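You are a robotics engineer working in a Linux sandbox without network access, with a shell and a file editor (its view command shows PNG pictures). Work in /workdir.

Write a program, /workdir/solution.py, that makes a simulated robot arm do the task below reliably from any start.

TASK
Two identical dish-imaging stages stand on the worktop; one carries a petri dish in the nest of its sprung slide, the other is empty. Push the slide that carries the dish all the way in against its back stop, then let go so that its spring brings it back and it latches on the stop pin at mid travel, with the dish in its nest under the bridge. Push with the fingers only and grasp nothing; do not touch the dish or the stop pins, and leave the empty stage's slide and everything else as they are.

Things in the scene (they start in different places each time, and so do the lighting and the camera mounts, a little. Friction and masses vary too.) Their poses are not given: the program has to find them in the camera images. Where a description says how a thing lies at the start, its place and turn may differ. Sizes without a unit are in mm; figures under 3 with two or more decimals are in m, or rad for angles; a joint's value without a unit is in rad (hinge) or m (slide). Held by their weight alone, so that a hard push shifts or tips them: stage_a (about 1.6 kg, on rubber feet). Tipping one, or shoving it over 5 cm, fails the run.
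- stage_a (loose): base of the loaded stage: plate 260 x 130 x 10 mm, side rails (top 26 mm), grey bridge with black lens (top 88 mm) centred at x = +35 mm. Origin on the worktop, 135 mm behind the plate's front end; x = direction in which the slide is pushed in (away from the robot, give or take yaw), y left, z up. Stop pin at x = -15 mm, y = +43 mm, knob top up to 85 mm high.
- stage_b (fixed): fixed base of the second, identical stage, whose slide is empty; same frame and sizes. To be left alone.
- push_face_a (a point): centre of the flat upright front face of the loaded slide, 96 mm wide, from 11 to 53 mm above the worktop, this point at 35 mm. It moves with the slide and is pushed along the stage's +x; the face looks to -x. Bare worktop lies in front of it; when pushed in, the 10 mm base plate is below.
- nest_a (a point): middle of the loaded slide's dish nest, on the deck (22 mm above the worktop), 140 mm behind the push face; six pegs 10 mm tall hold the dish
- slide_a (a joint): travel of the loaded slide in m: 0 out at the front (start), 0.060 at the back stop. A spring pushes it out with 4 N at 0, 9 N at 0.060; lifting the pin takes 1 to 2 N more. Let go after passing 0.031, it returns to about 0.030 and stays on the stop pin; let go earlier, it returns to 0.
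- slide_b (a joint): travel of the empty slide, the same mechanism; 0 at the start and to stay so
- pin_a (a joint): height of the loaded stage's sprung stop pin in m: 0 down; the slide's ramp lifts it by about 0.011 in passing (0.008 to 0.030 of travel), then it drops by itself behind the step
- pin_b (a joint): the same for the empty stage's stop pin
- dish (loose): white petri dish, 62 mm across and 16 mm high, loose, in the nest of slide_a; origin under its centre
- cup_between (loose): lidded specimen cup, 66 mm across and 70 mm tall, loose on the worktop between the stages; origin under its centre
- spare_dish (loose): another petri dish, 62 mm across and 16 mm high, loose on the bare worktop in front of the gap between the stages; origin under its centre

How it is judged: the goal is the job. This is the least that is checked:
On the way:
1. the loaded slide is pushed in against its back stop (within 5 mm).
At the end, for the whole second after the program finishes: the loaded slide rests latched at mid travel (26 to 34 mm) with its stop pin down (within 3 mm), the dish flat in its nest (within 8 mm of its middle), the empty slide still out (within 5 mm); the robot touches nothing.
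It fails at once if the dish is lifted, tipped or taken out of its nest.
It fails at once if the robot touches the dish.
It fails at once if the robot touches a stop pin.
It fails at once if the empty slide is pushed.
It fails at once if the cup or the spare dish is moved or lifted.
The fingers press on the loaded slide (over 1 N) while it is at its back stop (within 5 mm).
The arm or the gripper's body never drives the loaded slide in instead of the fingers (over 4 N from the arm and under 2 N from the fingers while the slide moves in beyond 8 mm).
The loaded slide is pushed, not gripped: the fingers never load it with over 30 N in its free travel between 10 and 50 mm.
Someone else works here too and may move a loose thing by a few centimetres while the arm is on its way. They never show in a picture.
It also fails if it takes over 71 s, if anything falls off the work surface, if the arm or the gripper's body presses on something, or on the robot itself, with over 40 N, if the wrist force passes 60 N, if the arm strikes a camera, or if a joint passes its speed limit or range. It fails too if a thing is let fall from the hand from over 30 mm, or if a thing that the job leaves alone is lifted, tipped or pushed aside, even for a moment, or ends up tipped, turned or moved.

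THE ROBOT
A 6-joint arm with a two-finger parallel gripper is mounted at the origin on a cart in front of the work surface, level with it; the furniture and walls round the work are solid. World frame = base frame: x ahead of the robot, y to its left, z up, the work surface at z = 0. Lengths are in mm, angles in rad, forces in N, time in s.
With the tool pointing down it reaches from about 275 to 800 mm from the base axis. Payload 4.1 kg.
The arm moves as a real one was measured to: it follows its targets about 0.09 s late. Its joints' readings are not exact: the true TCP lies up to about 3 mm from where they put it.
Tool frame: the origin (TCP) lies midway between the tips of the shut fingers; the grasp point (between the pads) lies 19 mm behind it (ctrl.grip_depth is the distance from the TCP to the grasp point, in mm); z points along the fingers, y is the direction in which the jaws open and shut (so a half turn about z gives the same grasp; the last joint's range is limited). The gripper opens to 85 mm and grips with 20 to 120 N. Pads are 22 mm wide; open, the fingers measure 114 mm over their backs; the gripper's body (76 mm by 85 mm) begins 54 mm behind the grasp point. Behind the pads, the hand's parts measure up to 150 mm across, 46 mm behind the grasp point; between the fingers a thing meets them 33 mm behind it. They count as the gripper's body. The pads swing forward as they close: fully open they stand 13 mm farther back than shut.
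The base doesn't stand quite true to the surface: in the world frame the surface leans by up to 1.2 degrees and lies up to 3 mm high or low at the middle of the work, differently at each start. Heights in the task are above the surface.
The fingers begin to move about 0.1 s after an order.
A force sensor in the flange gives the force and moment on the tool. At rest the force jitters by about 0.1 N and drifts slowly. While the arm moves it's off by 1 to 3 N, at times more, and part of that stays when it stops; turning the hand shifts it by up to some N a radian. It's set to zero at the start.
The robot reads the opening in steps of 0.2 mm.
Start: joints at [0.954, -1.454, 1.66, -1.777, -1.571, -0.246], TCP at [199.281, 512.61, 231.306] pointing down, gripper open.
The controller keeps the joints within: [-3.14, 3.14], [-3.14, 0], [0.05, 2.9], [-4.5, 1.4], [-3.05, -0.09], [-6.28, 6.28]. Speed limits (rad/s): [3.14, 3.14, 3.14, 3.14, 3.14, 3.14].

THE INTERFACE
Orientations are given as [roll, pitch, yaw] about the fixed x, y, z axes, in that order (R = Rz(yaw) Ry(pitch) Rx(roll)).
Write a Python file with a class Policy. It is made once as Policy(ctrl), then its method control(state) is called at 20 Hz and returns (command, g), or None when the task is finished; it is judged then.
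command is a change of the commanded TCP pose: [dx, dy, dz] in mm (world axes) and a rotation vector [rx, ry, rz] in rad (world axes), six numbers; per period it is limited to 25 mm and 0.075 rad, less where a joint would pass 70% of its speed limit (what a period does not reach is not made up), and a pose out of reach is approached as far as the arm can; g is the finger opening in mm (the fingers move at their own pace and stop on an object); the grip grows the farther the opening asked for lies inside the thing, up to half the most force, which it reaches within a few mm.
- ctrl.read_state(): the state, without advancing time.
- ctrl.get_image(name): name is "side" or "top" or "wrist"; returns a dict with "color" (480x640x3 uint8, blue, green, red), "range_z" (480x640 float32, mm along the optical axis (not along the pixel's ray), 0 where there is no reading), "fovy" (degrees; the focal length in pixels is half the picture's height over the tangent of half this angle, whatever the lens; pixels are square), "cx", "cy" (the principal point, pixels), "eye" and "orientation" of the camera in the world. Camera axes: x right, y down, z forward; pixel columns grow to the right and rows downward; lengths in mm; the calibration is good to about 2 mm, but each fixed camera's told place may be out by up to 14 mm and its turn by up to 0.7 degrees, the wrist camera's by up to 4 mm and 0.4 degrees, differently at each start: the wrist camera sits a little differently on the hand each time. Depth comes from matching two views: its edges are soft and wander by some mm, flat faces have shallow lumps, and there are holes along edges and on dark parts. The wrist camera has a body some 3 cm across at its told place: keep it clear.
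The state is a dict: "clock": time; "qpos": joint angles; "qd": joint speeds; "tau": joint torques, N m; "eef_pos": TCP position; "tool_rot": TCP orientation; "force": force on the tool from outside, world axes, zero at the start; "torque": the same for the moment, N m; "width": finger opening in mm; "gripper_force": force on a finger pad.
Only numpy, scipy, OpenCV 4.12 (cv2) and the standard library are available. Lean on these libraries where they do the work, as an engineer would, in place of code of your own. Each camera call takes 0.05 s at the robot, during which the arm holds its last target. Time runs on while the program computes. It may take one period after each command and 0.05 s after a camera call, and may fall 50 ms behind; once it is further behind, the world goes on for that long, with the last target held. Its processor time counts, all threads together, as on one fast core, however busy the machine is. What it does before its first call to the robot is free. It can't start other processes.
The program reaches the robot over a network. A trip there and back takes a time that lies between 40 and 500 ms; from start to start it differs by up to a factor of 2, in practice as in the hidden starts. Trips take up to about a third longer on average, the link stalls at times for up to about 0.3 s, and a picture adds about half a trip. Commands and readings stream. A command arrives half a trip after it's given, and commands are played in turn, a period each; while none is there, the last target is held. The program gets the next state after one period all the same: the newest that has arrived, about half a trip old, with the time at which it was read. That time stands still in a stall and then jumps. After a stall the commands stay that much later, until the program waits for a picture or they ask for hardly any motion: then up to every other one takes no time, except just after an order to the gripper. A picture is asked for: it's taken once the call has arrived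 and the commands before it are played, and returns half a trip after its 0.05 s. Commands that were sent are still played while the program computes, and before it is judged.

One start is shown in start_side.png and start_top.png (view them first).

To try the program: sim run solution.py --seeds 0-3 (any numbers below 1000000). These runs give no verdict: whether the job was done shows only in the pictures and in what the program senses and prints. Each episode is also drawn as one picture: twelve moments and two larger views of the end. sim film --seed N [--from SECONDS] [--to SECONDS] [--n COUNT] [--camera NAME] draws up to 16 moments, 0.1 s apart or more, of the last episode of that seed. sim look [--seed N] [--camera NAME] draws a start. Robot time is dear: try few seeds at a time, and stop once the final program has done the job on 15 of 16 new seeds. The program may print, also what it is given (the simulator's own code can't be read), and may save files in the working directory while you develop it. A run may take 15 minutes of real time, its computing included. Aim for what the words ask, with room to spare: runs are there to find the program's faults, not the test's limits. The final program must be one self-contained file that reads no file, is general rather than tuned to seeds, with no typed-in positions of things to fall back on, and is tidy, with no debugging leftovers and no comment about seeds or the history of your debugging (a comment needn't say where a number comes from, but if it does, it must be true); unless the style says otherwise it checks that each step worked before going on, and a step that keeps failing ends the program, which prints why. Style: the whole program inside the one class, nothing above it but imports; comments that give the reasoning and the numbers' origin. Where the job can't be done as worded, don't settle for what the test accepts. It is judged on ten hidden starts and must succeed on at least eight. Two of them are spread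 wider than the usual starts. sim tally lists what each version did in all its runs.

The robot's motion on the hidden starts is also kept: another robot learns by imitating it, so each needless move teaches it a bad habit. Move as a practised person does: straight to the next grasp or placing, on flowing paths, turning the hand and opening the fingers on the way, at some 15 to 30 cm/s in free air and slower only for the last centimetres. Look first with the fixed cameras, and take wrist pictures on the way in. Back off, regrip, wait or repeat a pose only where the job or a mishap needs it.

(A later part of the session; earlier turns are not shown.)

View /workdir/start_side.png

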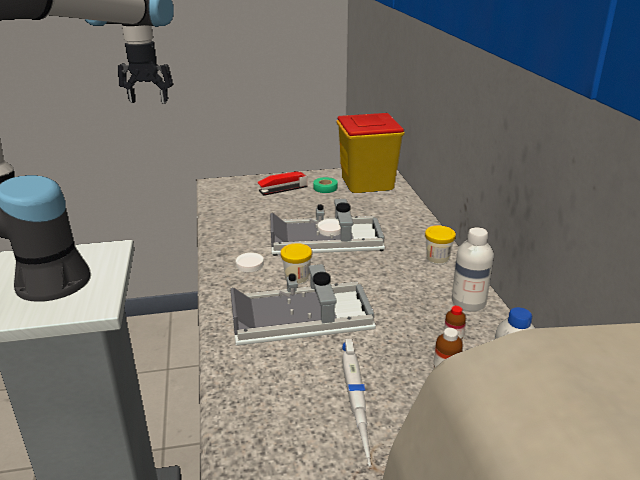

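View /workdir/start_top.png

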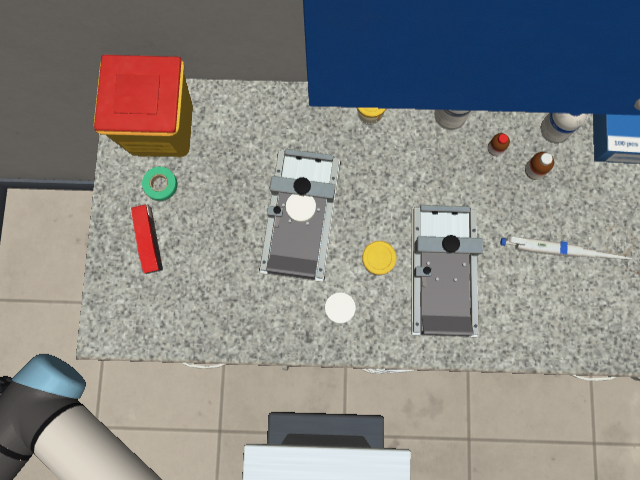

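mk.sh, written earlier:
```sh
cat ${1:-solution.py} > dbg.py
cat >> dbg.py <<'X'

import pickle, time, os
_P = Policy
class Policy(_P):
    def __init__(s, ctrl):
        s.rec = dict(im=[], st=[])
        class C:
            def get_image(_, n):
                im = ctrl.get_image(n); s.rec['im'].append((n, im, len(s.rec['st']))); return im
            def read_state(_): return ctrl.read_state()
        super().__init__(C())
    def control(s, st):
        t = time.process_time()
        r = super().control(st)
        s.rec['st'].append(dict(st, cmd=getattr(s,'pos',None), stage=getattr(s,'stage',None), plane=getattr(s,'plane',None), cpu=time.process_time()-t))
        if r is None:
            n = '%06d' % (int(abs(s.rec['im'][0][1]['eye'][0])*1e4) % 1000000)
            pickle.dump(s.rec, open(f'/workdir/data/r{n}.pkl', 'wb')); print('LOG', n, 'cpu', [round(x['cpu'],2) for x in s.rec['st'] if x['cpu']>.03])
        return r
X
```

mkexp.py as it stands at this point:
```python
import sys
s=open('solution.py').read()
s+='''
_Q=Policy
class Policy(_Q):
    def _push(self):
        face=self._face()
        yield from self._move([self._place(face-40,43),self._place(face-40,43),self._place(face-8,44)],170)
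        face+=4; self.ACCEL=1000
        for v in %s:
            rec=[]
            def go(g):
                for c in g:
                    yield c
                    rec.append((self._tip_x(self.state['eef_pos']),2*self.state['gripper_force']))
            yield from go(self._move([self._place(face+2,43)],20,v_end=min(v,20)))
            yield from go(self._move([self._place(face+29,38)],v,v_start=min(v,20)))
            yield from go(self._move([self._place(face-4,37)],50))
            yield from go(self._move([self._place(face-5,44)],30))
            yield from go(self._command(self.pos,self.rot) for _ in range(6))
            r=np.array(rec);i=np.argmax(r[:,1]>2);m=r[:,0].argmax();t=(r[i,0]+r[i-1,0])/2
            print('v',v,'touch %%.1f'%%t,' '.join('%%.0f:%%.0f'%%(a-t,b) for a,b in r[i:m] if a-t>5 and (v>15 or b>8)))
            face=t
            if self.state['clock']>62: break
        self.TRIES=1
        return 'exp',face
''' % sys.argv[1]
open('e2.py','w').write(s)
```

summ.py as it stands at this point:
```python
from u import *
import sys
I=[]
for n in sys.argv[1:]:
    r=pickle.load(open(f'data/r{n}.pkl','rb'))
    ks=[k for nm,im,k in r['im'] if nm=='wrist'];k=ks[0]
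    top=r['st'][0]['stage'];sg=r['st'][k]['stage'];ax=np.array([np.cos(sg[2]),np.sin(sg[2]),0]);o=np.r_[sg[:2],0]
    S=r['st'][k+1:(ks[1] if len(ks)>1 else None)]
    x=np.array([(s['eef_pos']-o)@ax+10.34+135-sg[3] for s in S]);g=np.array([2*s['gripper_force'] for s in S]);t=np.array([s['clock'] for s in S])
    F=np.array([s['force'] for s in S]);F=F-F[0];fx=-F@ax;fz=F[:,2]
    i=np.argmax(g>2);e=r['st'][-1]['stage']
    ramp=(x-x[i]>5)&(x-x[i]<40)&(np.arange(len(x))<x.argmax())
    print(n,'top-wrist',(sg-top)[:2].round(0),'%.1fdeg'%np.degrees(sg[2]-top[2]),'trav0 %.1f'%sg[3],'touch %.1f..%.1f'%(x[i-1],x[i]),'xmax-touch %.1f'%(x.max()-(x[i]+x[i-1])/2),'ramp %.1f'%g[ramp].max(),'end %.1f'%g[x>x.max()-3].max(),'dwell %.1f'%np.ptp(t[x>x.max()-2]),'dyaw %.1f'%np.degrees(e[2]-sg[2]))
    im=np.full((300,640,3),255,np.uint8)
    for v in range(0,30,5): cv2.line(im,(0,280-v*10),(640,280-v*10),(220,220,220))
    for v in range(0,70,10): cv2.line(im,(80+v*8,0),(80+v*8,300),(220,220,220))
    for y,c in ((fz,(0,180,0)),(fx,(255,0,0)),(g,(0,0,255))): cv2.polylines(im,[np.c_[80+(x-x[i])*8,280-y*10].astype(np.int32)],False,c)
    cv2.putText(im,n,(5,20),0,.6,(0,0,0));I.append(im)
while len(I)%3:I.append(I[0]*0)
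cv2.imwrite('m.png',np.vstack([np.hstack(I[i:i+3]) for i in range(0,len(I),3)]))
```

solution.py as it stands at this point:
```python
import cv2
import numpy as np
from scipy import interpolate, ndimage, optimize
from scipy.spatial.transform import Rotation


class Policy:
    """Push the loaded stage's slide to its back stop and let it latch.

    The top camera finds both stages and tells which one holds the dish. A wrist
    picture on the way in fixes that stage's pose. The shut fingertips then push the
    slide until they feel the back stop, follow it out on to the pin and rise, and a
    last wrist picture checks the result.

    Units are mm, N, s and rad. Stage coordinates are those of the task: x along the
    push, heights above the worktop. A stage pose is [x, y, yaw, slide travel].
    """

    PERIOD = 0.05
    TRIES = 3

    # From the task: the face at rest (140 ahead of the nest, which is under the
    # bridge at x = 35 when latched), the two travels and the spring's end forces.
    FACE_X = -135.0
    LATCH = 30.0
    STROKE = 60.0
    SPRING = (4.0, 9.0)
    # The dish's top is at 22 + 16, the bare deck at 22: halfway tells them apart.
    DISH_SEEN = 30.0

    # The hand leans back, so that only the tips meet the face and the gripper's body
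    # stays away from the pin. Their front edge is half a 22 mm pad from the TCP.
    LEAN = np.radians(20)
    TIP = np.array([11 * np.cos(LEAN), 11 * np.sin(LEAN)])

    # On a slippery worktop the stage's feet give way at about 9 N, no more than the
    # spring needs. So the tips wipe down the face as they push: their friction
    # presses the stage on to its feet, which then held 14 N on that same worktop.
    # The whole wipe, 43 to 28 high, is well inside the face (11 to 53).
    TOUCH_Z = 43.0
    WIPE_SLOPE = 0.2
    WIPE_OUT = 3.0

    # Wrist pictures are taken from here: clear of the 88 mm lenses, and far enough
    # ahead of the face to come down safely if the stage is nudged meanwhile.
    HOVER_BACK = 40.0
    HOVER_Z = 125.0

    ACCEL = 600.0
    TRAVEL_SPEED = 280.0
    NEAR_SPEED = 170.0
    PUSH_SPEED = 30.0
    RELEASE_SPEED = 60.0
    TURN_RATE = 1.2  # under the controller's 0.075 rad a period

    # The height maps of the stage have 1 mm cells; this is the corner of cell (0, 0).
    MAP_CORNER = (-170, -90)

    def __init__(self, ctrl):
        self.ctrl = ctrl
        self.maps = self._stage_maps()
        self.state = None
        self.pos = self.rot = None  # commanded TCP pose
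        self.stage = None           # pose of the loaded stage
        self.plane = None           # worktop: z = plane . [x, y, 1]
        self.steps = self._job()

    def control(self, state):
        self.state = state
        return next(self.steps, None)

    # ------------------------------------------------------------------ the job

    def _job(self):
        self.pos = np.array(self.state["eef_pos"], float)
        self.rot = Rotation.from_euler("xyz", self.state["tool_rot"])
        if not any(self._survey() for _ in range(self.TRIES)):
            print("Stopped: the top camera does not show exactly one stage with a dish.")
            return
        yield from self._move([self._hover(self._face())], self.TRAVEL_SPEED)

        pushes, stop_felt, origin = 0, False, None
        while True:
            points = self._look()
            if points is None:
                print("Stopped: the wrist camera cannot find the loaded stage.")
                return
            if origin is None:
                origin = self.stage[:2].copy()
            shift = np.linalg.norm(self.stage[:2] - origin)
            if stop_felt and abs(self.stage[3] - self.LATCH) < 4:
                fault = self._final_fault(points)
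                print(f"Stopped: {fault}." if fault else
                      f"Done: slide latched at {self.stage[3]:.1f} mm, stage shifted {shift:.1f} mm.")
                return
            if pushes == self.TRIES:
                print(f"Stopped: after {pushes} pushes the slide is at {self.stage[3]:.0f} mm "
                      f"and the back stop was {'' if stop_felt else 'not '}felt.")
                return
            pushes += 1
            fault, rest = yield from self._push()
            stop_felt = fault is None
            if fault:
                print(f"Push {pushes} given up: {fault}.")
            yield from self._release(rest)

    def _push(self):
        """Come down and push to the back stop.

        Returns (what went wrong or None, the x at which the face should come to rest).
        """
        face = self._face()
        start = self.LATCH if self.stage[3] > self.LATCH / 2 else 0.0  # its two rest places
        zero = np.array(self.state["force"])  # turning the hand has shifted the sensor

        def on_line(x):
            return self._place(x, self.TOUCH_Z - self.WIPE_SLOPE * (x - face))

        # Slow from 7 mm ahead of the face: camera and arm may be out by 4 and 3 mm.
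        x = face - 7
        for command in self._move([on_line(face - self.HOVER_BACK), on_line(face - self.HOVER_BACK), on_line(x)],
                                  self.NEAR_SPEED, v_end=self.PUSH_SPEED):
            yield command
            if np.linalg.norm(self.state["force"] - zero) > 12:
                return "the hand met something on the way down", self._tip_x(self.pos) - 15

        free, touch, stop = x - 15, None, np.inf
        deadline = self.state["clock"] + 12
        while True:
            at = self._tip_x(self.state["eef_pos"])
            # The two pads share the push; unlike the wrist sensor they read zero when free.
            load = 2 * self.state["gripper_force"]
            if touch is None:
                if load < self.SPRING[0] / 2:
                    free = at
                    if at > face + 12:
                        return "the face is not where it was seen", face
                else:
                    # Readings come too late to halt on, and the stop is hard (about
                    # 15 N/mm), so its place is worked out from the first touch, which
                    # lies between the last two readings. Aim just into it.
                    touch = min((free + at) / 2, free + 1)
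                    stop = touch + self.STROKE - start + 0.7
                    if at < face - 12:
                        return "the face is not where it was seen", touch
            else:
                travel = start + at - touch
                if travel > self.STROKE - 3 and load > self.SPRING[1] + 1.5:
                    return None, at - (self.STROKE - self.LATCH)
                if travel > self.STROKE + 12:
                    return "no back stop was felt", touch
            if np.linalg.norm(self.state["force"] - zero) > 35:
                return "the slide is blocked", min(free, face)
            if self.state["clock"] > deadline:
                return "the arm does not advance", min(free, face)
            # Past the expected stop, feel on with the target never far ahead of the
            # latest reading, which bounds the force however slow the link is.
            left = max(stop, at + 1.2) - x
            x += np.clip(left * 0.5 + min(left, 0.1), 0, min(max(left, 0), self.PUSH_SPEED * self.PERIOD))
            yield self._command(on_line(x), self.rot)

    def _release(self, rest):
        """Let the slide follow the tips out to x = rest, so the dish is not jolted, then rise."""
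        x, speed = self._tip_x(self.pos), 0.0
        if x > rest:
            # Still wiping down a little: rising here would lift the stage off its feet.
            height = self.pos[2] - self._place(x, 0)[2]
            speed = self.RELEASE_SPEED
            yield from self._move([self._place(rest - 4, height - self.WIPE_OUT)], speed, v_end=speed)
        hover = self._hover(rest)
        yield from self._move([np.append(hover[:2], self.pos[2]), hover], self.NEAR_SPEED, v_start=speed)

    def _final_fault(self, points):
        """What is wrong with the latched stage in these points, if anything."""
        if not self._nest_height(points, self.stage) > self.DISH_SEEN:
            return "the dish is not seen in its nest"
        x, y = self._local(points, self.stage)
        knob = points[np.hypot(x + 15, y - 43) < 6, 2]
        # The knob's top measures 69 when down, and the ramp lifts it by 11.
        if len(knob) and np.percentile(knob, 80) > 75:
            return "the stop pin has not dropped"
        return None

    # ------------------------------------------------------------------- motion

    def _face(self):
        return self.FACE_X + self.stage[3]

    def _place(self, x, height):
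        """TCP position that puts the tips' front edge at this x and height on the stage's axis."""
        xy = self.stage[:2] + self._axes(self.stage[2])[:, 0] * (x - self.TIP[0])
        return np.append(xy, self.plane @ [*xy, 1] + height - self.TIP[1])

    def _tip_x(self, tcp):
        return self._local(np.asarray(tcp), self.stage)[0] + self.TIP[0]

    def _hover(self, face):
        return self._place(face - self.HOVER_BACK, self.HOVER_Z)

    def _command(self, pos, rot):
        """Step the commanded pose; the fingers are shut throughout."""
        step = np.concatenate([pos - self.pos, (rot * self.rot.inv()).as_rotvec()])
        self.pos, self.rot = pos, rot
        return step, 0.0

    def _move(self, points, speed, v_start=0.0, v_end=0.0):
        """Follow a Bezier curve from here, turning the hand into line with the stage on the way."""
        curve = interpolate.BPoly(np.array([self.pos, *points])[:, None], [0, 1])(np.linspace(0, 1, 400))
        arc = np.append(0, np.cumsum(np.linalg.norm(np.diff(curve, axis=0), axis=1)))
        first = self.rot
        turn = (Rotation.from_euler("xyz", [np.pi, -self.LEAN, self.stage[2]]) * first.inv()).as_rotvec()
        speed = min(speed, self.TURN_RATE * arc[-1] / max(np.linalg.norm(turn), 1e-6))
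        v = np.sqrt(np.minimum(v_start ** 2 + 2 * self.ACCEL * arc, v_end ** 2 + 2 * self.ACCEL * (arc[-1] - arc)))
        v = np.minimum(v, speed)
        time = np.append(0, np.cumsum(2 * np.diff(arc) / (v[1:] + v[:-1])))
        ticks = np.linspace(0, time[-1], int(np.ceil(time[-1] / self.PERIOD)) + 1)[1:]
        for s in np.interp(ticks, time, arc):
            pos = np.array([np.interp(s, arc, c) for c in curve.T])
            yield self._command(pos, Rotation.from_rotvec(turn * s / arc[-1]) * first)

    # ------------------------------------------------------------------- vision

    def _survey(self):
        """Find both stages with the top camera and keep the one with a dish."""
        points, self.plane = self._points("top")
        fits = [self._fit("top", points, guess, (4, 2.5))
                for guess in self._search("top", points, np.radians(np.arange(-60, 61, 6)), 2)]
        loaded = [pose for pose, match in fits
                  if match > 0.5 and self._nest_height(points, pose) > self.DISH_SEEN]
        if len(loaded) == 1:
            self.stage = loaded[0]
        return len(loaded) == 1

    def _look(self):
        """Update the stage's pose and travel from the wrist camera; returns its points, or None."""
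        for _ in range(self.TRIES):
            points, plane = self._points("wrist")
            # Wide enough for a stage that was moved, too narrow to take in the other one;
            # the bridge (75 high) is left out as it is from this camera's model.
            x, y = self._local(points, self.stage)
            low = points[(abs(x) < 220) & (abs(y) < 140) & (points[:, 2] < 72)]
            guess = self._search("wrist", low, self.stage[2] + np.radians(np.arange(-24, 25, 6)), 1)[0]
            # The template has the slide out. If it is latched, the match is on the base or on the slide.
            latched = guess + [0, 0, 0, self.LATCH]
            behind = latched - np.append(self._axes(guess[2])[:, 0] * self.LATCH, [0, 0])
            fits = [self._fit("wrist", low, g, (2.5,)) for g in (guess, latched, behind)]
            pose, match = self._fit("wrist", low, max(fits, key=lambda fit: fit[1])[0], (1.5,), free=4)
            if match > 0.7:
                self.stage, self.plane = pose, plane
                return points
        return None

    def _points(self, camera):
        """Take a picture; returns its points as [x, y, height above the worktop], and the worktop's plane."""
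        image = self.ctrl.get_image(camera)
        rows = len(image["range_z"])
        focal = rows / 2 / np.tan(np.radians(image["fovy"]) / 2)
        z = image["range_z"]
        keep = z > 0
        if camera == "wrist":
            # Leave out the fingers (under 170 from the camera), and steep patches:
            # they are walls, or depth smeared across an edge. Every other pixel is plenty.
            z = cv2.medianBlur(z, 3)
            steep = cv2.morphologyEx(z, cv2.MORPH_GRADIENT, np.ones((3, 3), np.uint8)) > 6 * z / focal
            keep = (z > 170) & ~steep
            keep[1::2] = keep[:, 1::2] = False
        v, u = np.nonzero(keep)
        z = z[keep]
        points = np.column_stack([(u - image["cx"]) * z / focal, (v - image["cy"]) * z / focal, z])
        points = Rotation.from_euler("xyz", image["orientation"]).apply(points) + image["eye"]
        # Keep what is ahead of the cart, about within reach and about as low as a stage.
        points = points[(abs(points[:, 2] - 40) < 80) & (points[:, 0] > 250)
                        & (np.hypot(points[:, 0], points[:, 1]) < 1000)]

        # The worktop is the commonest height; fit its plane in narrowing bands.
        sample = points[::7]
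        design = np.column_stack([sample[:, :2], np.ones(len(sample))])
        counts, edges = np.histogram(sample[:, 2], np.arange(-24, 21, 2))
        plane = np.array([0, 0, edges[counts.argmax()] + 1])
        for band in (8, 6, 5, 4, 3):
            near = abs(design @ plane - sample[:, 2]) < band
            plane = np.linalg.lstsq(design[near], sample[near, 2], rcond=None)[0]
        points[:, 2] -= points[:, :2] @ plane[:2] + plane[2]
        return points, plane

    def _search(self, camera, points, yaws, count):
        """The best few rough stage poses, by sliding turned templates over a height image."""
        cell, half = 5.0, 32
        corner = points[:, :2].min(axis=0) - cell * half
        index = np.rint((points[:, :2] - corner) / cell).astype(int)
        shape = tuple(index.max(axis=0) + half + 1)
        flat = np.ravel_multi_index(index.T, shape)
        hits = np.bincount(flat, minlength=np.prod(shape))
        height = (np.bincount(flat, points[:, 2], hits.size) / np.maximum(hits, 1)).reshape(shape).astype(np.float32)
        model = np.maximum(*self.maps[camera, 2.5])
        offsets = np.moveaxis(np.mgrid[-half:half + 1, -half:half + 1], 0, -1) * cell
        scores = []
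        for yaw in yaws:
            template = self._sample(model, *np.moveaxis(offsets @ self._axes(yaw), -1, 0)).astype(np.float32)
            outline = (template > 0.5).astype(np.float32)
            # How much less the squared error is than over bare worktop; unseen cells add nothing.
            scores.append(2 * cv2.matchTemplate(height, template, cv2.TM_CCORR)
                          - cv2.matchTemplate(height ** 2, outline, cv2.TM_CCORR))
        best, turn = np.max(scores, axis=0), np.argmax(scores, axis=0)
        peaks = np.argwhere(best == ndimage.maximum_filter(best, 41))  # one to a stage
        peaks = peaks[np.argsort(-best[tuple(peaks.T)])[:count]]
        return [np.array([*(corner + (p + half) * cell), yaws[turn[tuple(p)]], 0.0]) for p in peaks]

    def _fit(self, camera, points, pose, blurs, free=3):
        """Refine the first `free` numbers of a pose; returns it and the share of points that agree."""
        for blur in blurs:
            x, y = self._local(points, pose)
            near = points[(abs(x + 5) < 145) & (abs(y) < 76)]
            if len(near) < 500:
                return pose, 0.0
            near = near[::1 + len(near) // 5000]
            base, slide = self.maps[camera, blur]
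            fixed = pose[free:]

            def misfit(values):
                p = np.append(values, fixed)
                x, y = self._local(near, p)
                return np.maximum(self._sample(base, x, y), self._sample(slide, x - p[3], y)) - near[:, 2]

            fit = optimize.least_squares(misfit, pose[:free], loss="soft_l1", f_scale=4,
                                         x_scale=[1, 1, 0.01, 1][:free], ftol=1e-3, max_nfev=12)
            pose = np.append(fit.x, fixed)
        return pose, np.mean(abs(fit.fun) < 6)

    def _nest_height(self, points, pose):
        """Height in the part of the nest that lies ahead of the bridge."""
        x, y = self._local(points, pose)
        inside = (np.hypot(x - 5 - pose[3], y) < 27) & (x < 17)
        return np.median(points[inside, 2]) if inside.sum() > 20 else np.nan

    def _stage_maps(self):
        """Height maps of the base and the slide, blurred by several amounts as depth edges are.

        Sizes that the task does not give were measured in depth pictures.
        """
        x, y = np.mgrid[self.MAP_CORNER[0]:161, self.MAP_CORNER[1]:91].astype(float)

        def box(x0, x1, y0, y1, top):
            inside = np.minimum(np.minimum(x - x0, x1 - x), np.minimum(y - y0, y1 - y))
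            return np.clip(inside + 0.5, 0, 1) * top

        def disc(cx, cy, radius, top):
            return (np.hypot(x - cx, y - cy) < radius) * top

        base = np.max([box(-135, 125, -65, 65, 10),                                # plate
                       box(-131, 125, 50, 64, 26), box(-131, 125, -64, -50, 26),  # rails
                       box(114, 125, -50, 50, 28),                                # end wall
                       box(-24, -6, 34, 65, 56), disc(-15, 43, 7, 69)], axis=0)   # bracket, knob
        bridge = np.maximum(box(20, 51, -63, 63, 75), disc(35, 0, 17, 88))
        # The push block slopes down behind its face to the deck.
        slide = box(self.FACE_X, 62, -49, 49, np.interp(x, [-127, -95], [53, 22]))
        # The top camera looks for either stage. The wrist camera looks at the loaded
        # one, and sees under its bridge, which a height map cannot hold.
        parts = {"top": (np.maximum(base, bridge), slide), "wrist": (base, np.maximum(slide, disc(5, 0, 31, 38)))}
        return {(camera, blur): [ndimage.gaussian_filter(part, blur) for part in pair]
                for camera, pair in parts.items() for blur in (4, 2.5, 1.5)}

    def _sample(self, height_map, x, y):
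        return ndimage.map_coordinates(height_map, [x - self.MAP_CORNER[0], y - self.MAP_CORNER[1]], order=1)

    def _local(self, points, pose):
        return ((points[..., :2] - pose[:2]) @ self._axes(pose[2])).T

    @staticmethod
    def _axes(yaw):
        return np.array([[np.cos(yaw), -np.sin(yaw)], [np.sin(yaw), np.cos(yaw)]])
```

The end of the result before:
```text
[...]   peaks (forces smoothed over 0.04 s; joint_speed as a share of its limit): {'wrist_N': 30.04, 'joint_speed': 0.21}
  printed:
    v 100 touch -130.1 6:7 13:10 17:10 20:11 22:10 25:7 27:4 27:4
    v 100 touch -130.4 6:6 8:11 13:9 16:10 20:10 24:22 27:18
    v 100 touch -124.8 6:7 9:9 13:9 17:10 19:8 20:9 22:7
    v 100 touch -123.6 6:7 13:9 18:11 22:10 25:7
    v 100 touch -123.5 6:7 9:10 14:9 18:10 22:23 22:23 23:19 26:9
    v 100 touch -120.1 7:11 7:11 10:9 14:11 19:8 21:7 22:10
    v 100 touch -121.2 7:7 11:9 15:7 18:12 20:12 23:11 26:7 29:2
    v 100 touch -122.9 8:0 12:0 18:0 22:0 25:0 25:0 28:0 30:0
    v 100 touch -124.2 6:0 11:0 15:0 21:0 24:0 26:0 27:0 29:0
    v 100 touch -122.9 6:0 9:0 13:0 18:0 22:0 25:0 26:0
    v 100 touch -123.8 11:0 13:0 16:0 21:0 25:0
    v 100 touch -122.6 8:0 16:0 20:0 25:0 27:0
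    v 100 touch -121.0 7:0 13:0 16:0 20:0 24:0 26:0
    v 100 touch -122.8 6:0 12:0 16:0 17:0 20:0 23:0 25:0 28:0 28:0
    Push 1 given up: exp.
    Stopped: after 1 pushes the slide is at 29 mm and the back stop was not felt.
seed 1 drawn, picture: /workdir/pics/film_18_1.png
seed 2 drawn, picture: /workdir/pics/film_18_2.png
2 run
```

```bash
cd /workdir; python3 - <<'E'
s=open('mkexp.py').read()
s=s.replace("yield from go(self._move([self._place(face+29,38)],v,v_start=min(v,20)))","yield from go(self._move([self._place(face+18,39.8)],60,v_start=20,v_end=v));yield from go(self._move([self._place(face+25,38.4)],v,v_start=v,v_end=v))")
s=s.replace("v_end=min(v,20)","v_end=20").replace("face-4,37)],50","face-3,37.5)],80").replace("face-5,44)],30","face-3,44)],60").replace("range(6)","range(1)")
s=s.replace("if a-t>5 and (v>15 or b>8)","if a-t>19").replace("'%%.0f:%%.0f'%%(a-t,b)","'%%.0f'%%b").replace("face+=4","face+=2")
open('mkexp.py','w').write(s)
E
python3 mkexp.py "[6,12,20]*7"; sim run e2.py --seeds 1 & sim run e2.py --seeds 5; wait
```

```text
seed 5: stopped at 35.02 s: the force at the wrist passed 60 N (35.02 s, 0.09 s of it while the program computed)
  peaks (forces smoothed over 0.04 s; joint_speed as a share of its limit): {'wrist_N': 61.68, 'joint_speed': 0.27}
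  printed:
    v 6 touch -135.4 11 7 8 7 9 8 8 10 7 7 7 6 7 6 7 6 6 5 2 4 3 4 5 4
    v 12 touch -124.3 
    v 20 touch -120.8 8 8
    v 6 touch -106.4 
    v 12 touch -105.5 9 9 9 9 9 9 9
    v 20 touch -96.6 
    v 6 touch -93.2 19 19 20 20 20 21 21 21
    v 12 touch -86.4 
    v 20 touch -81.0 
    v 6 touch -74.0 
    v 12 touch -67.8 
    v 20 touch -59.2 
seed 5 drawn, picture: /workdir/pics/film_20_5.png
1 run
seed 1: stopped at 43.97 s: the force at the wrist passed 60 N (43.97 s, 0.12 s of it while the program computed)
  peaks (forces smoothed over 0.04 s; joint_speed as a share of its limit): {'wrist_N': 60.13, 'joint_speed': 0.31}
  printed:
    v 6 touch -131.3 7 9 14 14 13 13 13 13 14 12 8
    v 12 touch -122.4 
    v 20 touch -116.3 
    v 6 touch -101.2 
    v 12 touch -101.1 8 8 9 9 9 9 9 9
    v 20 touch -86.6 
    v 6 touch -84.1 15 14 14 14 14 14 15 14 15
    v 12 touch -75.0 
    v 20 touch -68.8 
    v 6 touch -59.3 
    v 12 touch -52.7 
    v 20 touch -45.3 
    v 6 touch -38.2 
    v 12 touch -31.0 
    v 20 touch -24.2 
seed 1 drawn, picture: /workdir/pics/film_19_1.png
1 run
```

```bash
cd /workdir; cat > mkexp.py <<'E'
import sys
s=open('solution.py').read()
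s+='''
_Q=Policy
class Policy(_Q):
    def _push(self):
        face=self._face(); f0=face
        yield from self._move([self._place(face-40,43),self._place(face-40,43),self._place(face-8,44)],170)
        face+=%s; self.ACCEL=1000
        for v in %s:
            rec=[]
            def go(g):
                for c in g:
                    yield c
                    rec.append((self._tip_x(self.state['eef_pos']),2*self.state['gripper_force']))
            yield from go(self._move([self._place(face+2,43)],20,v_end=20))
            yield from go(self._move([self._place(face+18,39.8)],60,v_start=20,v_end=v))
            yield from go(self._move([self._place(face+26,38.2)],v,v_start=v,v_end=v))
            yield from go(self._move([self._place(face-3,37)],80))
            yield from go(self._move([self._place(face-4,44)],60))
            while max(r[0] for r in rec)<face+24 or rec[-1][0]>face+15:
                yield from go([self._command(self.pos,self.rot)])
            r=np.array(rec);m=r[:,0].argmax();i=np.nonzero(r[:m,1]<1)[0][-1]+1;t=(r[i,0]+r[i-1,0])/2
            print('v',v,'touch %%.1f'%%t,' '.join('%%.0f'%%b for a,b in r[i:m] if a-t>19))
            if abs(t-face)>7 or t>f0+35 or self.state['clock']>62: break
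            face=t
        self.TRIES=1
        return 'exp',face
''' % (sys.argv[2],sys.argv[1])
open('e2.py','w').write(s)
E
python3 mkexp.py "[8,16]*8" 4; sim run e2.py --seeds 1
```

```text
seed 1: ran (43.8 s, 0.12 s of it while the program computed)
  peaks (forces smoothed over 0.04 s; joint_speed as a share of its limit): {'wrist_N': 20.7, 'joint_speed': 0.31}
  printed:
    v 8 touch -131.4 8 8 10 12 13 11 10 7 7 9 10 8 7 7 7 7 6 6
    v 16 touch -131.7 8 11 11 11 9 7 9 7
    v 8 touch -131.7 6 7 8 8 8 8 8 8 8 9 11 11 9 7 7 7 7
    v 16 touch -131.9 7 9 8 8 8 9 8 7
    v 8 touch -131.4 9 10 11 9 7 8 7 10 9 10 9 9 7 7 7
    v 16 touch -131.7 9 10 8 9 8 8 9 7 6
    v 8 touch -131.4 7 10 9 11 9 8 7 7 9 8 10 7 7 7 7
    v 16 touch -131.5 9 15 14 14 13 8 9 11 6
    v 8 touch -131.4 7 8 9 8 9 11 8 8 8 7 7 10 7 8 8 8 6
    v 16 touch -130.3 8 7 8 11 9 8 9 8 8
    v 8 touch -130.5 10 7 11 7 7 8 9 7 8 9 8 9 6 7 7 6 6
    v 16 touch -130.6 7 9 15 14 9 9 8 8 7
    v 8 touch -129.3 9 12 13 14 10 8 8 8 7 8 12 7 7
    v 16 touch -129.7 9 8 9 9 9 7 7 7
    v 8 touch -129.6 8 8 9 9 9 10 9 9 10 10 9 7 6 7 6 7
    v 16 touch -130.5 7 9 11 14 14 15 9 7 10 8
    Push 1 given up: exp.
    Stopped: after 1 pushes the slide is at -1 mm and the back stop was not felt.
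seed 1 drawn, picture: /workdir/pics/film_21_1.png
1 run
```

```bash
cd /workdir; python3 - <<'E'
s=open('solution.py').read()
def rep(a,b):
    global s
    assert s.count(a)==1,a
    s=s.replace(a,b)
a=s.index("    def _push(self)"); b=s.index("    def _final_fault")
s=s[:a]+'''    def _push(self):
        """Come down and push to the back stop.

        Returns (what went wrong or None, the x at which the face should come to rest).
        """
        face = self._face()
        start = self.LATCH if self.stage[3] > self.LATCH / 2 else 0.0  # its two rest places
        zero = np.array(self.state["force"])  # turning the hand has shifted the sensor

        def on_line(x):
            return self._place(x, self.TOUCH_Z - self.WIPE_SLOPE * (x - face))

        # Slow from 7 mm ahead of the face: camera and arm may be out by 4 and 3 mm.
        x, corner = face - 7, on_line(face - self.HOVER_BACK)
        for command in self._move([corner, corner, on_line(x)], self.NEAR_SPEED, v_end=self.PUSH_SPEED):
            yield command
            if np.linalg.norm(self.state["force"] - zero) > 12:
                return "the hand met something on the way down", self._tip_x(self.pos)

        # The last reading with the tips free, the place of the first touch and of the stop.
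        free, touch, stop = face - self.HOVER_BACK, face, np.inf
        past_ramp = start > 0
        deadline = self.state["clock"] + 15
        while True:
            at = self._tip_x(self.state["eef_pos"])
            # The two pads share the push; unlike the wrist sensor they read zero when free.
            load = 2 * self.state["gripper_force"]
            travel = start + at - touch
            if stop == np.inf and load < self.SPRING[0] / 2:
                free = at
                if at > face + self.MISPLACED:
                    return "the face is farther than it was seen", at
            elif stop == np.inf:
                # Readings come too late to halt on, and the stop is hard (about 15 N/mm),
                # so its place is worked out from the first touch, which lies between the
                # last two readings; after a gap in them, err early. Aim just into the stop.
                touch = min((free + at) / 2, free + 1)
                stop = touch + self.STROKE - start + 0.7
                if at < face - self.MISPLACED:
                    return "the face is nearer than it was seen", touch
            elif not past_ramp:
                # Once the pin is up (25 mm) only the spring's 6 to 7 N is left. If the load
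                # stays higher, the slide is caught and it is the stage that is moving.
                past_ramp = travel > 25 and load < 8
                if not past_ramp and travel > self.LATCH + 1:
                    return "the slide caught on the pin and drags the stage", touch
            elif travel > self.STROKE - 3 and load > self.SPRING[1] + 1.5:
                return None, at - (self.STROKE - self.LATCH)
            elif travel > self.STROKE + 10:
                return "no back stop was felt", touch
            if np.linalg.norm(self.state["force"] - zero) > 40 or self.state["clock"] > deadline:
                return "the slide is blocked", min(free, face)

            on_ramp = not past_ramp and x - touch > self.RAMP_FROM
            speed = self.RAMP_SPEED if on_ramp else self.PUSH_SPEED
            # Ease in by halving what is left. If the stop is not there yet, feel on with the
            # target just ahead of the latest reading: that bounds the force on any link.
            x += np.clip((max(stop, at + 1.2) - x) / 2, 0, speed * self.PERIOD)
            yield self._command(on_line(x), self.rot)

    def _release(self, rest):
        """Let the slide follow the tips out to x = rest, so the dish is not jolted, then rise."""
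        x = self._tip_x(self.pos)
        if x <= rest:
            yield from self._move([self._hover(rest)], self.NEAR_SPEED)
            return
        # Still wiping down a little: rising here would lift the stage off its feet.
        height = self.pos[2] - self._place(x, 0)[2] - self.WIPE_OUT
        yield from self._move([self._place(rest - 4, height)], self.RELEASE_SPEED, v_end=self.RELEASE_SPEED)
        yield from self._move([self._place(rest - 20, height), self._hover(rest)],
                              self.NEAR_SPEED, v_start=self.RELEASE_SPEED)

'''+s[b:]
rep('''    ACCEL = 600.0
''','''    # The face is felt within 6 mm of where it is seen; twice that means it was moved.
    MISPLACED = 12.0

    # The pin can snag near the top of its ramp, at about 21 mm of travel. At 30 mm/s
    # and over, a snag drags the stage by 3 mm or more; at 8 to 16 mm/s it frees itself
    # within 2 mm. The slow stretch starts early, as the touch may not be reported yet.
    RAMP_FROM = 15.0
    RAMP_SPEED = 14.0

    ACCEL = 600.0
''')
open('solution.py','w').write(s)
s=open('summ.py').read()
s=s.replace("'ramp %.1f'%g[ramp].max()","'ramp %.1f |%.1f|'%(g[ramp].max(),np.linalg.norm(F[ramp],axis=1).max())")
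open('summ.py','w').write(s)
E
cat > go.sh <<'E'
sh mk.sh $2; sim run dbg.py --seeds $1 > out.txt; grep -vE "drawn|printed:" out.txt | sed 's/peaks.*limit)://' ; python3 summ.py $(grep LOG out.txt | awk '{print $2}')
E
sh go.sh 10-17
```

View /workdir/m.png

```text
seed 10: ran (11.53 s, 0.11 s of it while the program computed)
   {'wrist_N': 18.75, 'joint_speed': 0.23}
    Done: slide latched at 29.0 mm, stage shifted 1.0 mm.
    LOG 973001 cpu [0.14, 0.08, 0.07]
seed 11: ran (12.65 s, 0.1 s of it while the program computed)
   {'wrist_N': 23.45, 'joint_speed': 0.22}
    Done: slide latched at 29.3 mm, stage shifted 1.7 mm.
    LOG 516774 cpu [0.14, 0.08, 0.06]
seed 12: ran (14.02 s, 0.11 s of it while the program computed)
   {'wrist_N': 27.93, 'joint_speed': 0.28}
    Done: slide latched at 29.6 mm, stage shifted 1.6 mm.
    LOG 485229 cpu [0.15, 0.08, 0.07]
seed 13: ran (12.9 s, 0.07 s of it while the program computed)
   {'wrist_N': 29.18, 'joint_speed': 0.26}
    Done: slide latched at 29.2 mm, stage shifted 1.4 mm.
    LOG 057607 cpu [0.12, 0.07, 0.07]
seed 14: ran (12.41 s, 0.07 s of it while the program computed)
   {'wrist_N': 23.17, 'joint_speed': 0.39}
    Done: slide latched at 29.3 mm, stage shifted 1.0 mm.
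    LOG 517369 cpu [0.11, 0.06, 0.06]
seed 15: ran (15.11 s, 0.09 s of it while the program computed)
   {'wrist_N': 21.38, 'joint_speed': 0.19}
    Done: slide latched at 29.5 mm, stage shifted 3.6 mm.
    LOG 688498 cpu [0.13, 0.08, 0.06]
seed 16: ran (13.59 s, 0.11 s of it while the program computed)
   {'wrist_N': 22.74, 'joint_speed': 0.47}
    Done: slide latched at 29.5 mm, stage shifted 2.4 mm.
    LOG 600163 cpu [0.15, 0.08, 0.08]
seed 17: ran (12.19 s, 0.1 s of it while the program computed)
   {'wrist_N': 20.74, 'joint_speed': 0.17}
    Done: slide latched at 29.6 mm, stage shifted 1.1 mm.
    LOG 756530 cpu [0.13, 0.08, 0.06]
8 run
973001 top-wrist [-0.  2.] 1.6deg trav0 0.1 touch 3.4..3.6 xmax-touch 60.8 ramp 11.5 |15.8| end 14.0 dwell 0.7 dyaw -0.1
516774 top-wrist [14.  2.] 0.1deg trav0 -0.0 touch 2.4..5.5 xmax-touch 63.0 ramp 15.5 |22.4| end 17.3 dwell 1.2 dyaw -0.4
485229 top-wrist [ 2. -7.] 0.8deg trav0 0.7 touch 0.6..2.1 xmax-touch 61.9 ramp 19.9 |28.3| end 20.0 dwell 1.5 dyaw -0.2
057607 top-wrist [-16. -11.] 0.9deg trav0 0.3 touch 1.4..2.8 xmax-touch 61.8 ramp 21.5 |31.0| end 21.9 dwell 1.1 dyaw 0.1
517369 top-wrist [ -1. -15.] 0.1deg trav0 0.4 touch 3.1..4.0 xmax-touch 61.2 ramp 11.6 |15.8| end 18.0 dwell 1.0 dyaw -0.1
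688498 top-wrist [-0.  0.] -0.3deg trav0 0.2 touch 1.9..3.3 xmax-touch 64.2 ramp 14.7 |21.5| end 15.9 dwell 1.6 dyaw -0.2
600163 top-wrist [ 9. 13.] 0.3deg trav0 0.1 touch 4.1..5.5 xmax-touch 62.7 ramp 16.4 |23.4| end 17.1 dwell 1.0 dyaw 0.1
756530 top-wrist [16. -6.] 1.0deg trav0 0.4 touch 0.4..1.8 xmax-touch 60.5 ramp 15.9 |22.1| end 16.1 dwell 0.8 dyaw -0.3
```

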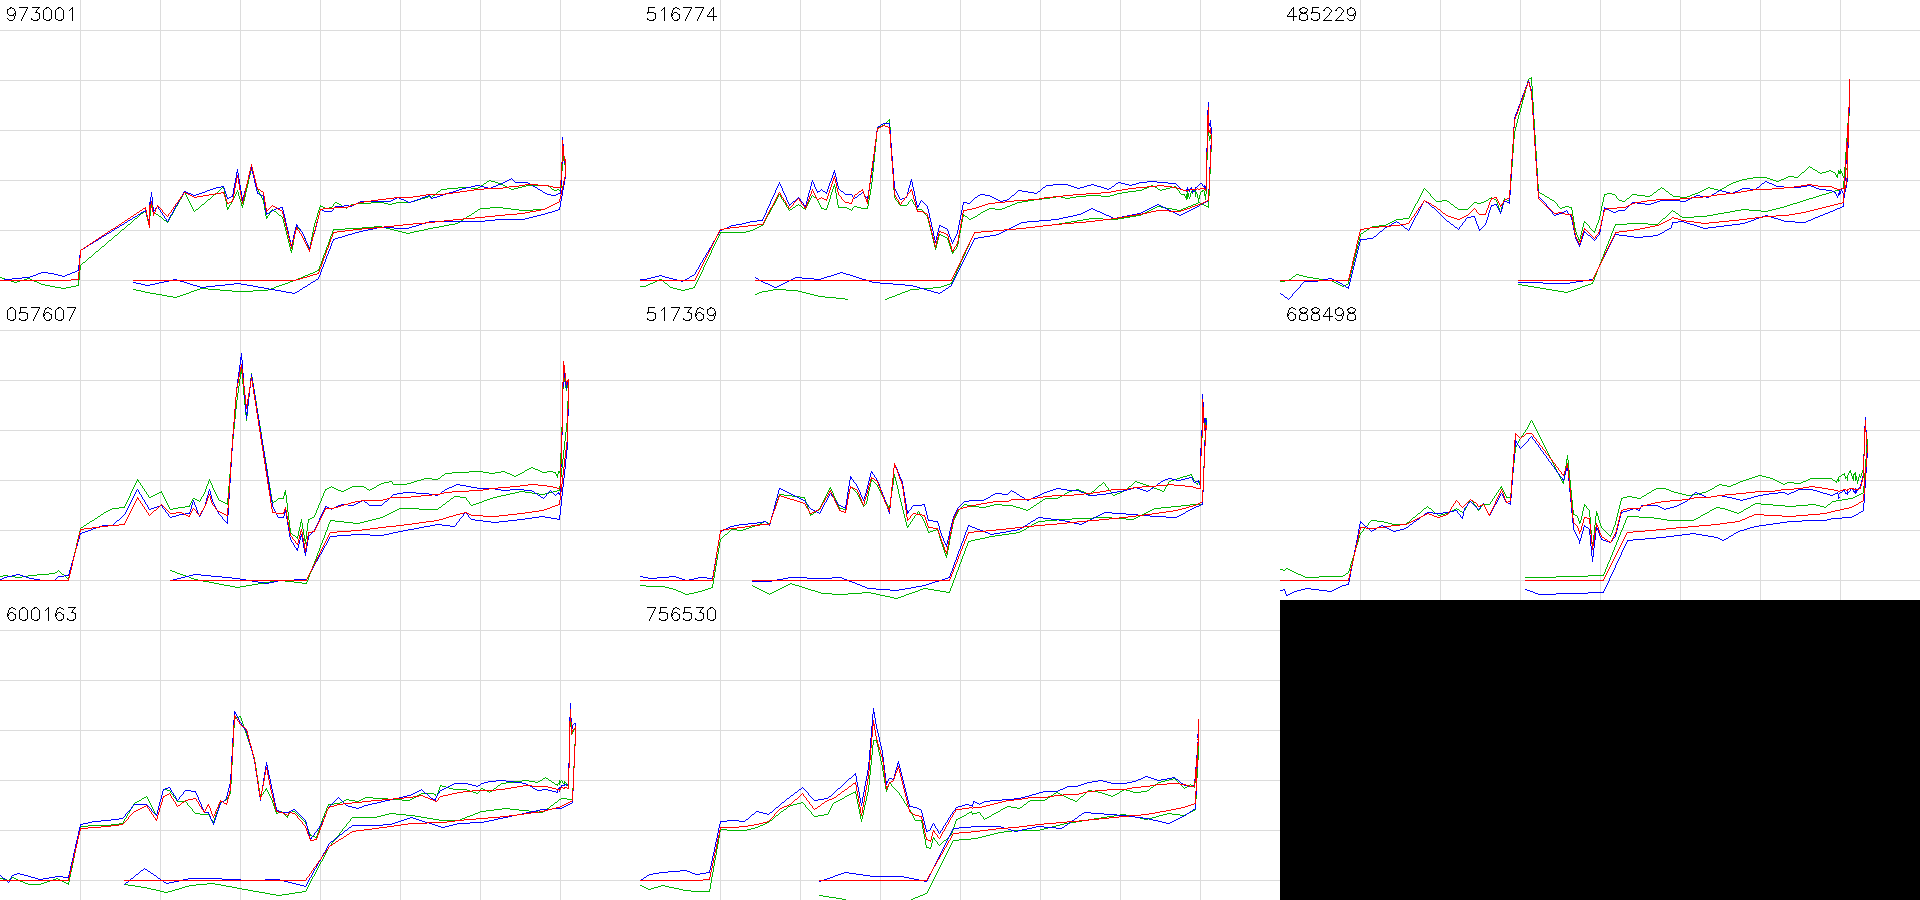

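```bash
cd /workdir; python3 - <<'E'
s=open('solution.py').read()
def rep(a,b):
    global s
    assert s.count(a)==1,a
    s=s.replace(a,b)
rep('''        def on_line(x):
            return self._place(x, self.TOUCH_Z - self.WIPE_SLOPE * (x - face))

''','')
rep('''        x, corner = face - 7, on_line(face - self.HOVER_BACK)
        for command in self._move([corner, corner, on_line(x)], self.NEAR_SPEED, v_end=self.PUSH_SPEED):
''','''        x, height = face - 7, self.WIPE_FROM
        corner = self._place(face - self.HOVER_BACK, height + 5)
        for command in self._move([corner, corner, self._place(x, height)], self.NEAR_SPEED, v_end=self.PUSH_SPEED):
''')
rep('''            speed = self.RAMP_SPEED if on_ramp else self.PUSH_SPEED
''','''            speed, slope = (self.RAMP_SPEED, self.RAMP_SLOPE) if on_ramp else (self.PUSH_SPEED, self.WIPE_SLOPE)
''')
rep('''            x += np.clip((max(stop, at + 1.2) - x) / 2, 0, speed * self.PERIOD)
            yield self._command(on_line(x), self.rot)''','''            step = np.clip((max(stop, at + 1.5) - x) / 2, 0, speed * self.PERIOD)
            x, height = x + step, height - slope * step
            yield self._command(self._place(x, height), self.rot)''')
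rep("TOUCH_Z = 43.0","WIPE_FROM = 43.0")
rep("    RAMP_SPEED = 14.0\n","    RAMP_SPEED = 14.0\n    RAMP_SLOPE = 0.03\n")
open('solution.py','w').write(s)
E
sh go.sh 12,13,15,1,5,11 2>&1 | tail -40
```

View /workdir/m.png

```text
seed 12: ran (13.31 s, 0.11 s of it while the program computed)
   {'wrist_N': 26.99, 'joint_speed': 0.28}
    Done: slide latched at 29.5 mm, stage shifted 1.1 mm.
    LOG 485229 cpu [0.13, 0.08, 0.07]
seed 13: ran (12.4 s, 0.07 s of it while the program computed)
   {'wrist_N': 29.59, 'joint_speed': 0.26}
    Done: slide latched at 29.5 mm, stage shifted 0.5 mm.
    LOG 057607 cpu [0.11, 0.07, 0.08]
seed 15: ran (14.47 s, 0.09 s of it while the program computed)
   {'wrist_N': 20.22, 'joint_speed': 0.19}
    Done: slide latched at 29.6 mm, stage shifted 3.3 mm.
    LOG 688498 cpu [0.12, 0.07, 0.06]
seed 1: ran (13.2 s, 0.12 s of it while the program computed)
   {'wrist_N': 21.5, 'joint_speed': 0.31}
    Done: slide latched at 28.8 mm, stage shifted 0.8 mm.
    LOG 068314 cpu [0.12, 0.07, 0.07]
seed 5: ran (12.08 s, 0.09 s of it while the program computed)
   {'wrist_N': 28.09, 'joint_speed': 0.27}
    Done: slide latched at 29.7 mm, stage shifted 0.8 mm.
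    LOG 646555 cpu [0.11, 0.07, 0.08]
seed 11: ran (12.65 s, 0.1 s of it while the program computed)
   {'wrist_N': 22.28, 'joint_speed': 0.22}
    Done: slide latched at 29.6 mm, stage shifted 2.5 mm.
    LOG 516774 cpu [0.1, 0.07, 0.06]
6 run
485229 top-wrist [ 2. -7.] 0.8deg trav0 0.7 touch 0.6..2.1 xmax-touch 61.0 ramp 10.3 |13.5| end 20.4 dwell 0.9 dyaw -0.1
057607 top-wrist [-16. -11.] 0.9deg trav0 0.3 touch 1.4..2.8 xmax-touch 60.8 ramp 11.3 |15.3| end 19.7 dwell 0.7 dyaw 0.1
688498 top-wrist [-0.  0.] -0.3deg trav0 0.2 touch 1.9..3.3 xmax-touch 63.9 ramp 12.7 |16.3| end 15.7 dwell 1.1 dyaw -0.2
068314 top-wrist [  6. -14.] 0.7deg trav0 -0.2 touch 2.1..4.1 xmax-touch 61.4 ramp 9.8 |13.2| end 16.0 dwell 1.2 dyaw 0.0
646555 top-wrist [5. 1.] 0.8deg trav0 0.5 touch -1.9..-0.5 xmax-touch 60.6 ramp 10.8 |15.2| end 21.0 dwell 0.6 dyaw -0.0
516774 top-wrist [14.  2.] 0.1deg trav0 -0.0 touch 2.4..5.5 xmax-touch 63.8 ramp 13.7 |18.0| end 16.4 dwell 0.9 dyaw -0.4
```

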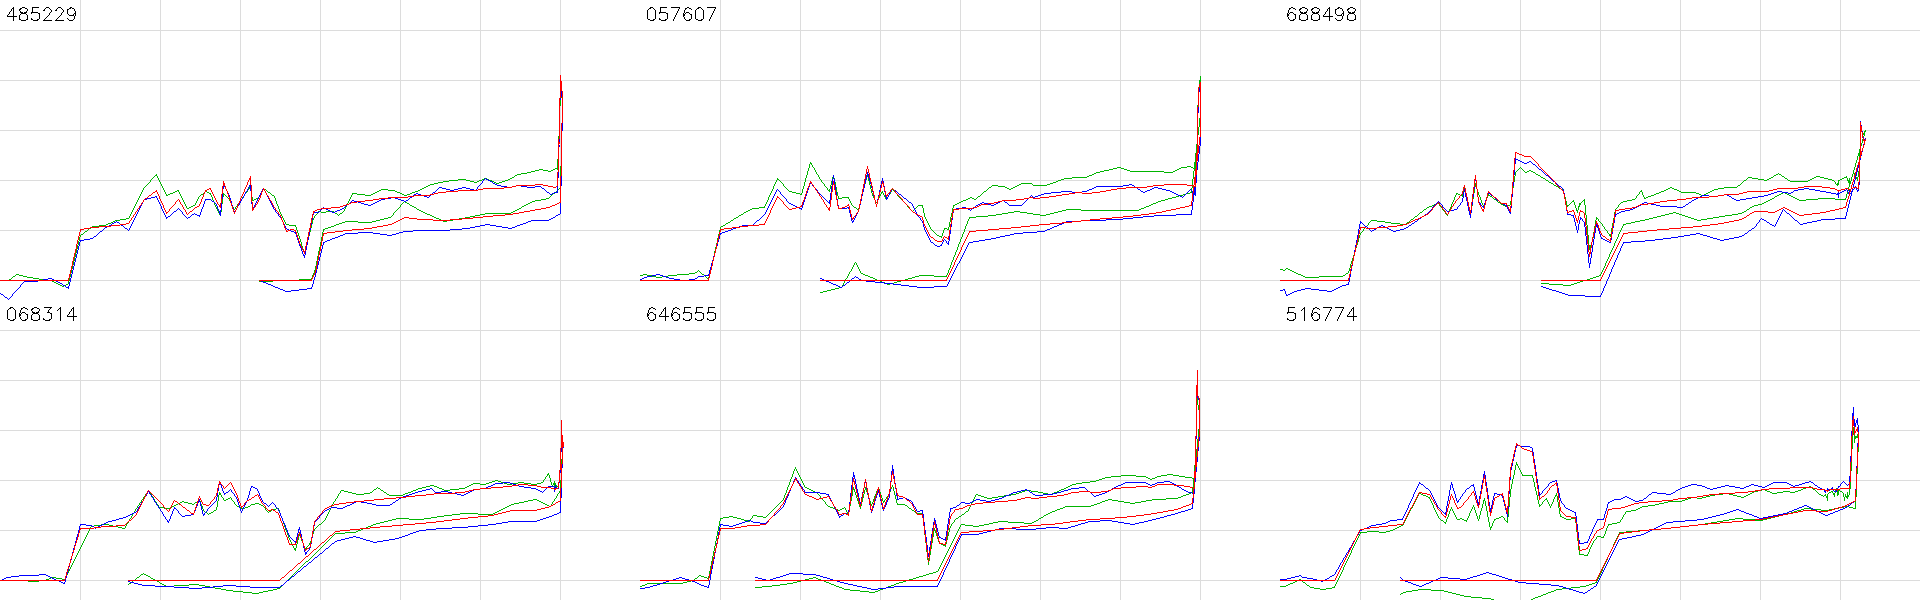

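```bash
cd /workdir; python3 - <<'E'
s=open('solution.py').read()
def rep(a,b):
    global s
    assert s.count(a)==1,a
    s=s.replace(a,b)
rep('''    # On a slippery worktop the stage's feet give way at about 9 N, no more than the
    # spring needs. So the tips wipe down the face as they push: their friction
    # presses the stage on to its feet, which then held 14 N on that same worktop.
    # The whole wipe, 43 to 28 high, is well inside the face (11 to 53).
''','''    # Under a level push the stage's feet can give way at about 9 N, no more than the
    # spring needs. So the tips wipe down the face as they push: their friction presses
    # the stage on to its feet, which then hold 14 N or more (both measured). The whole
    # wipe, from 43 to about 29 high, stays well inside the face (11 to 53).
''')
rep('''    # The pin can snag near the top of its ramp, at about 21 mm of travel. At 30 mm/s
    # and over, a snag drags the stage by 3 mm or more; at 8 to 16 mm/s it frees itself
    # within 2 mm. The slow stretch starts early, as the touch may not be reported yet.
''','''    # The pin can snag near the top of its ramp, at about 21 mm of travel. Taken slowly,
    # a snag frees itself before the stage is dragged more than a few mm, and a flatter
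    # wipe there keeps its force well under the 30 N allowed. The slow stretch starts
    # early because the first touch may not have been reported by then.
''')
rep("RAMP_SLOPE = 0.03","RAMP_SLOPE = 0.04")
open('solution.py','w').write(s)
for name,body in {'near':'d=25','far':'d=-25','stall':'d=0'}.items():
    open(f'f_{name}.py','w').write(s+f'''
_Q=Policy
class Policy(_Q):
    n=0
    def _push(self):
        self.n+=1; {body}
        if self.n==1: self.stage[:2]+=self._axes(self.stage[2])@[d,abs(d)*.6]
        return (yield from super()._push())
    def control(self,st):
        if {name=='stall'} and self.n==1 and st['gripper_force']>0: st=dict(st,gripper_force=max(st['gripper_force'],5))
        return super().control(st)
''')
E
sim run f_near.py --seeds 12; sim run f_far.py --seeds 3; sim run f_stall.py --seeds 15
```

```text
seed 12: ran (16.14 s, 0.11 s of it while the program computed)
  peaks (forces smoothed over 0.04 s; joint_speed as a share of its limit): {'wrist_N': 30.43, 'joint_speed': 0.28}
  printed:
    Push 1 given up: the face is nearer than it was seen.
    Done: slide latched at 29.0 mm, stage shifted 1.3 mm.
seed 12 drawn, picture: /workdir/pics/film_36_12.png
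1 run
seed 3: ran (16.79 s, 0.1 s of it while the program computed)
  peaks (forces smoothed over 0.04 s; joint_speed as a share of its limit): {'wrist_N': 19.43, 'joint_speed': 0.34}
  printed:
    Push 1 given up: the face is farther than it was seen.
    Done: slide latched at 29.5 mm, stage shifted 1.4 mm.
seed 3 drawn, picture: /workdir/pics/film_37_3.png
1 run
seed 15: ran (17.83 s, 0.09 s of it while the program computed)
  peaks (forces smoothed over 0.04 s; joint_speed as a share of its limit): {'wrist_N': 20.11, 'joint_speed': 0.19}
  printed:
    Push 1 given up: the slide caught on the pin and drags the stage.
    Done: slide latched at 29.4 mm, stage shifted 1.9 mm.
seed 15 drawn, picture: /workdir/pics/film_38_15.png
1 run
```

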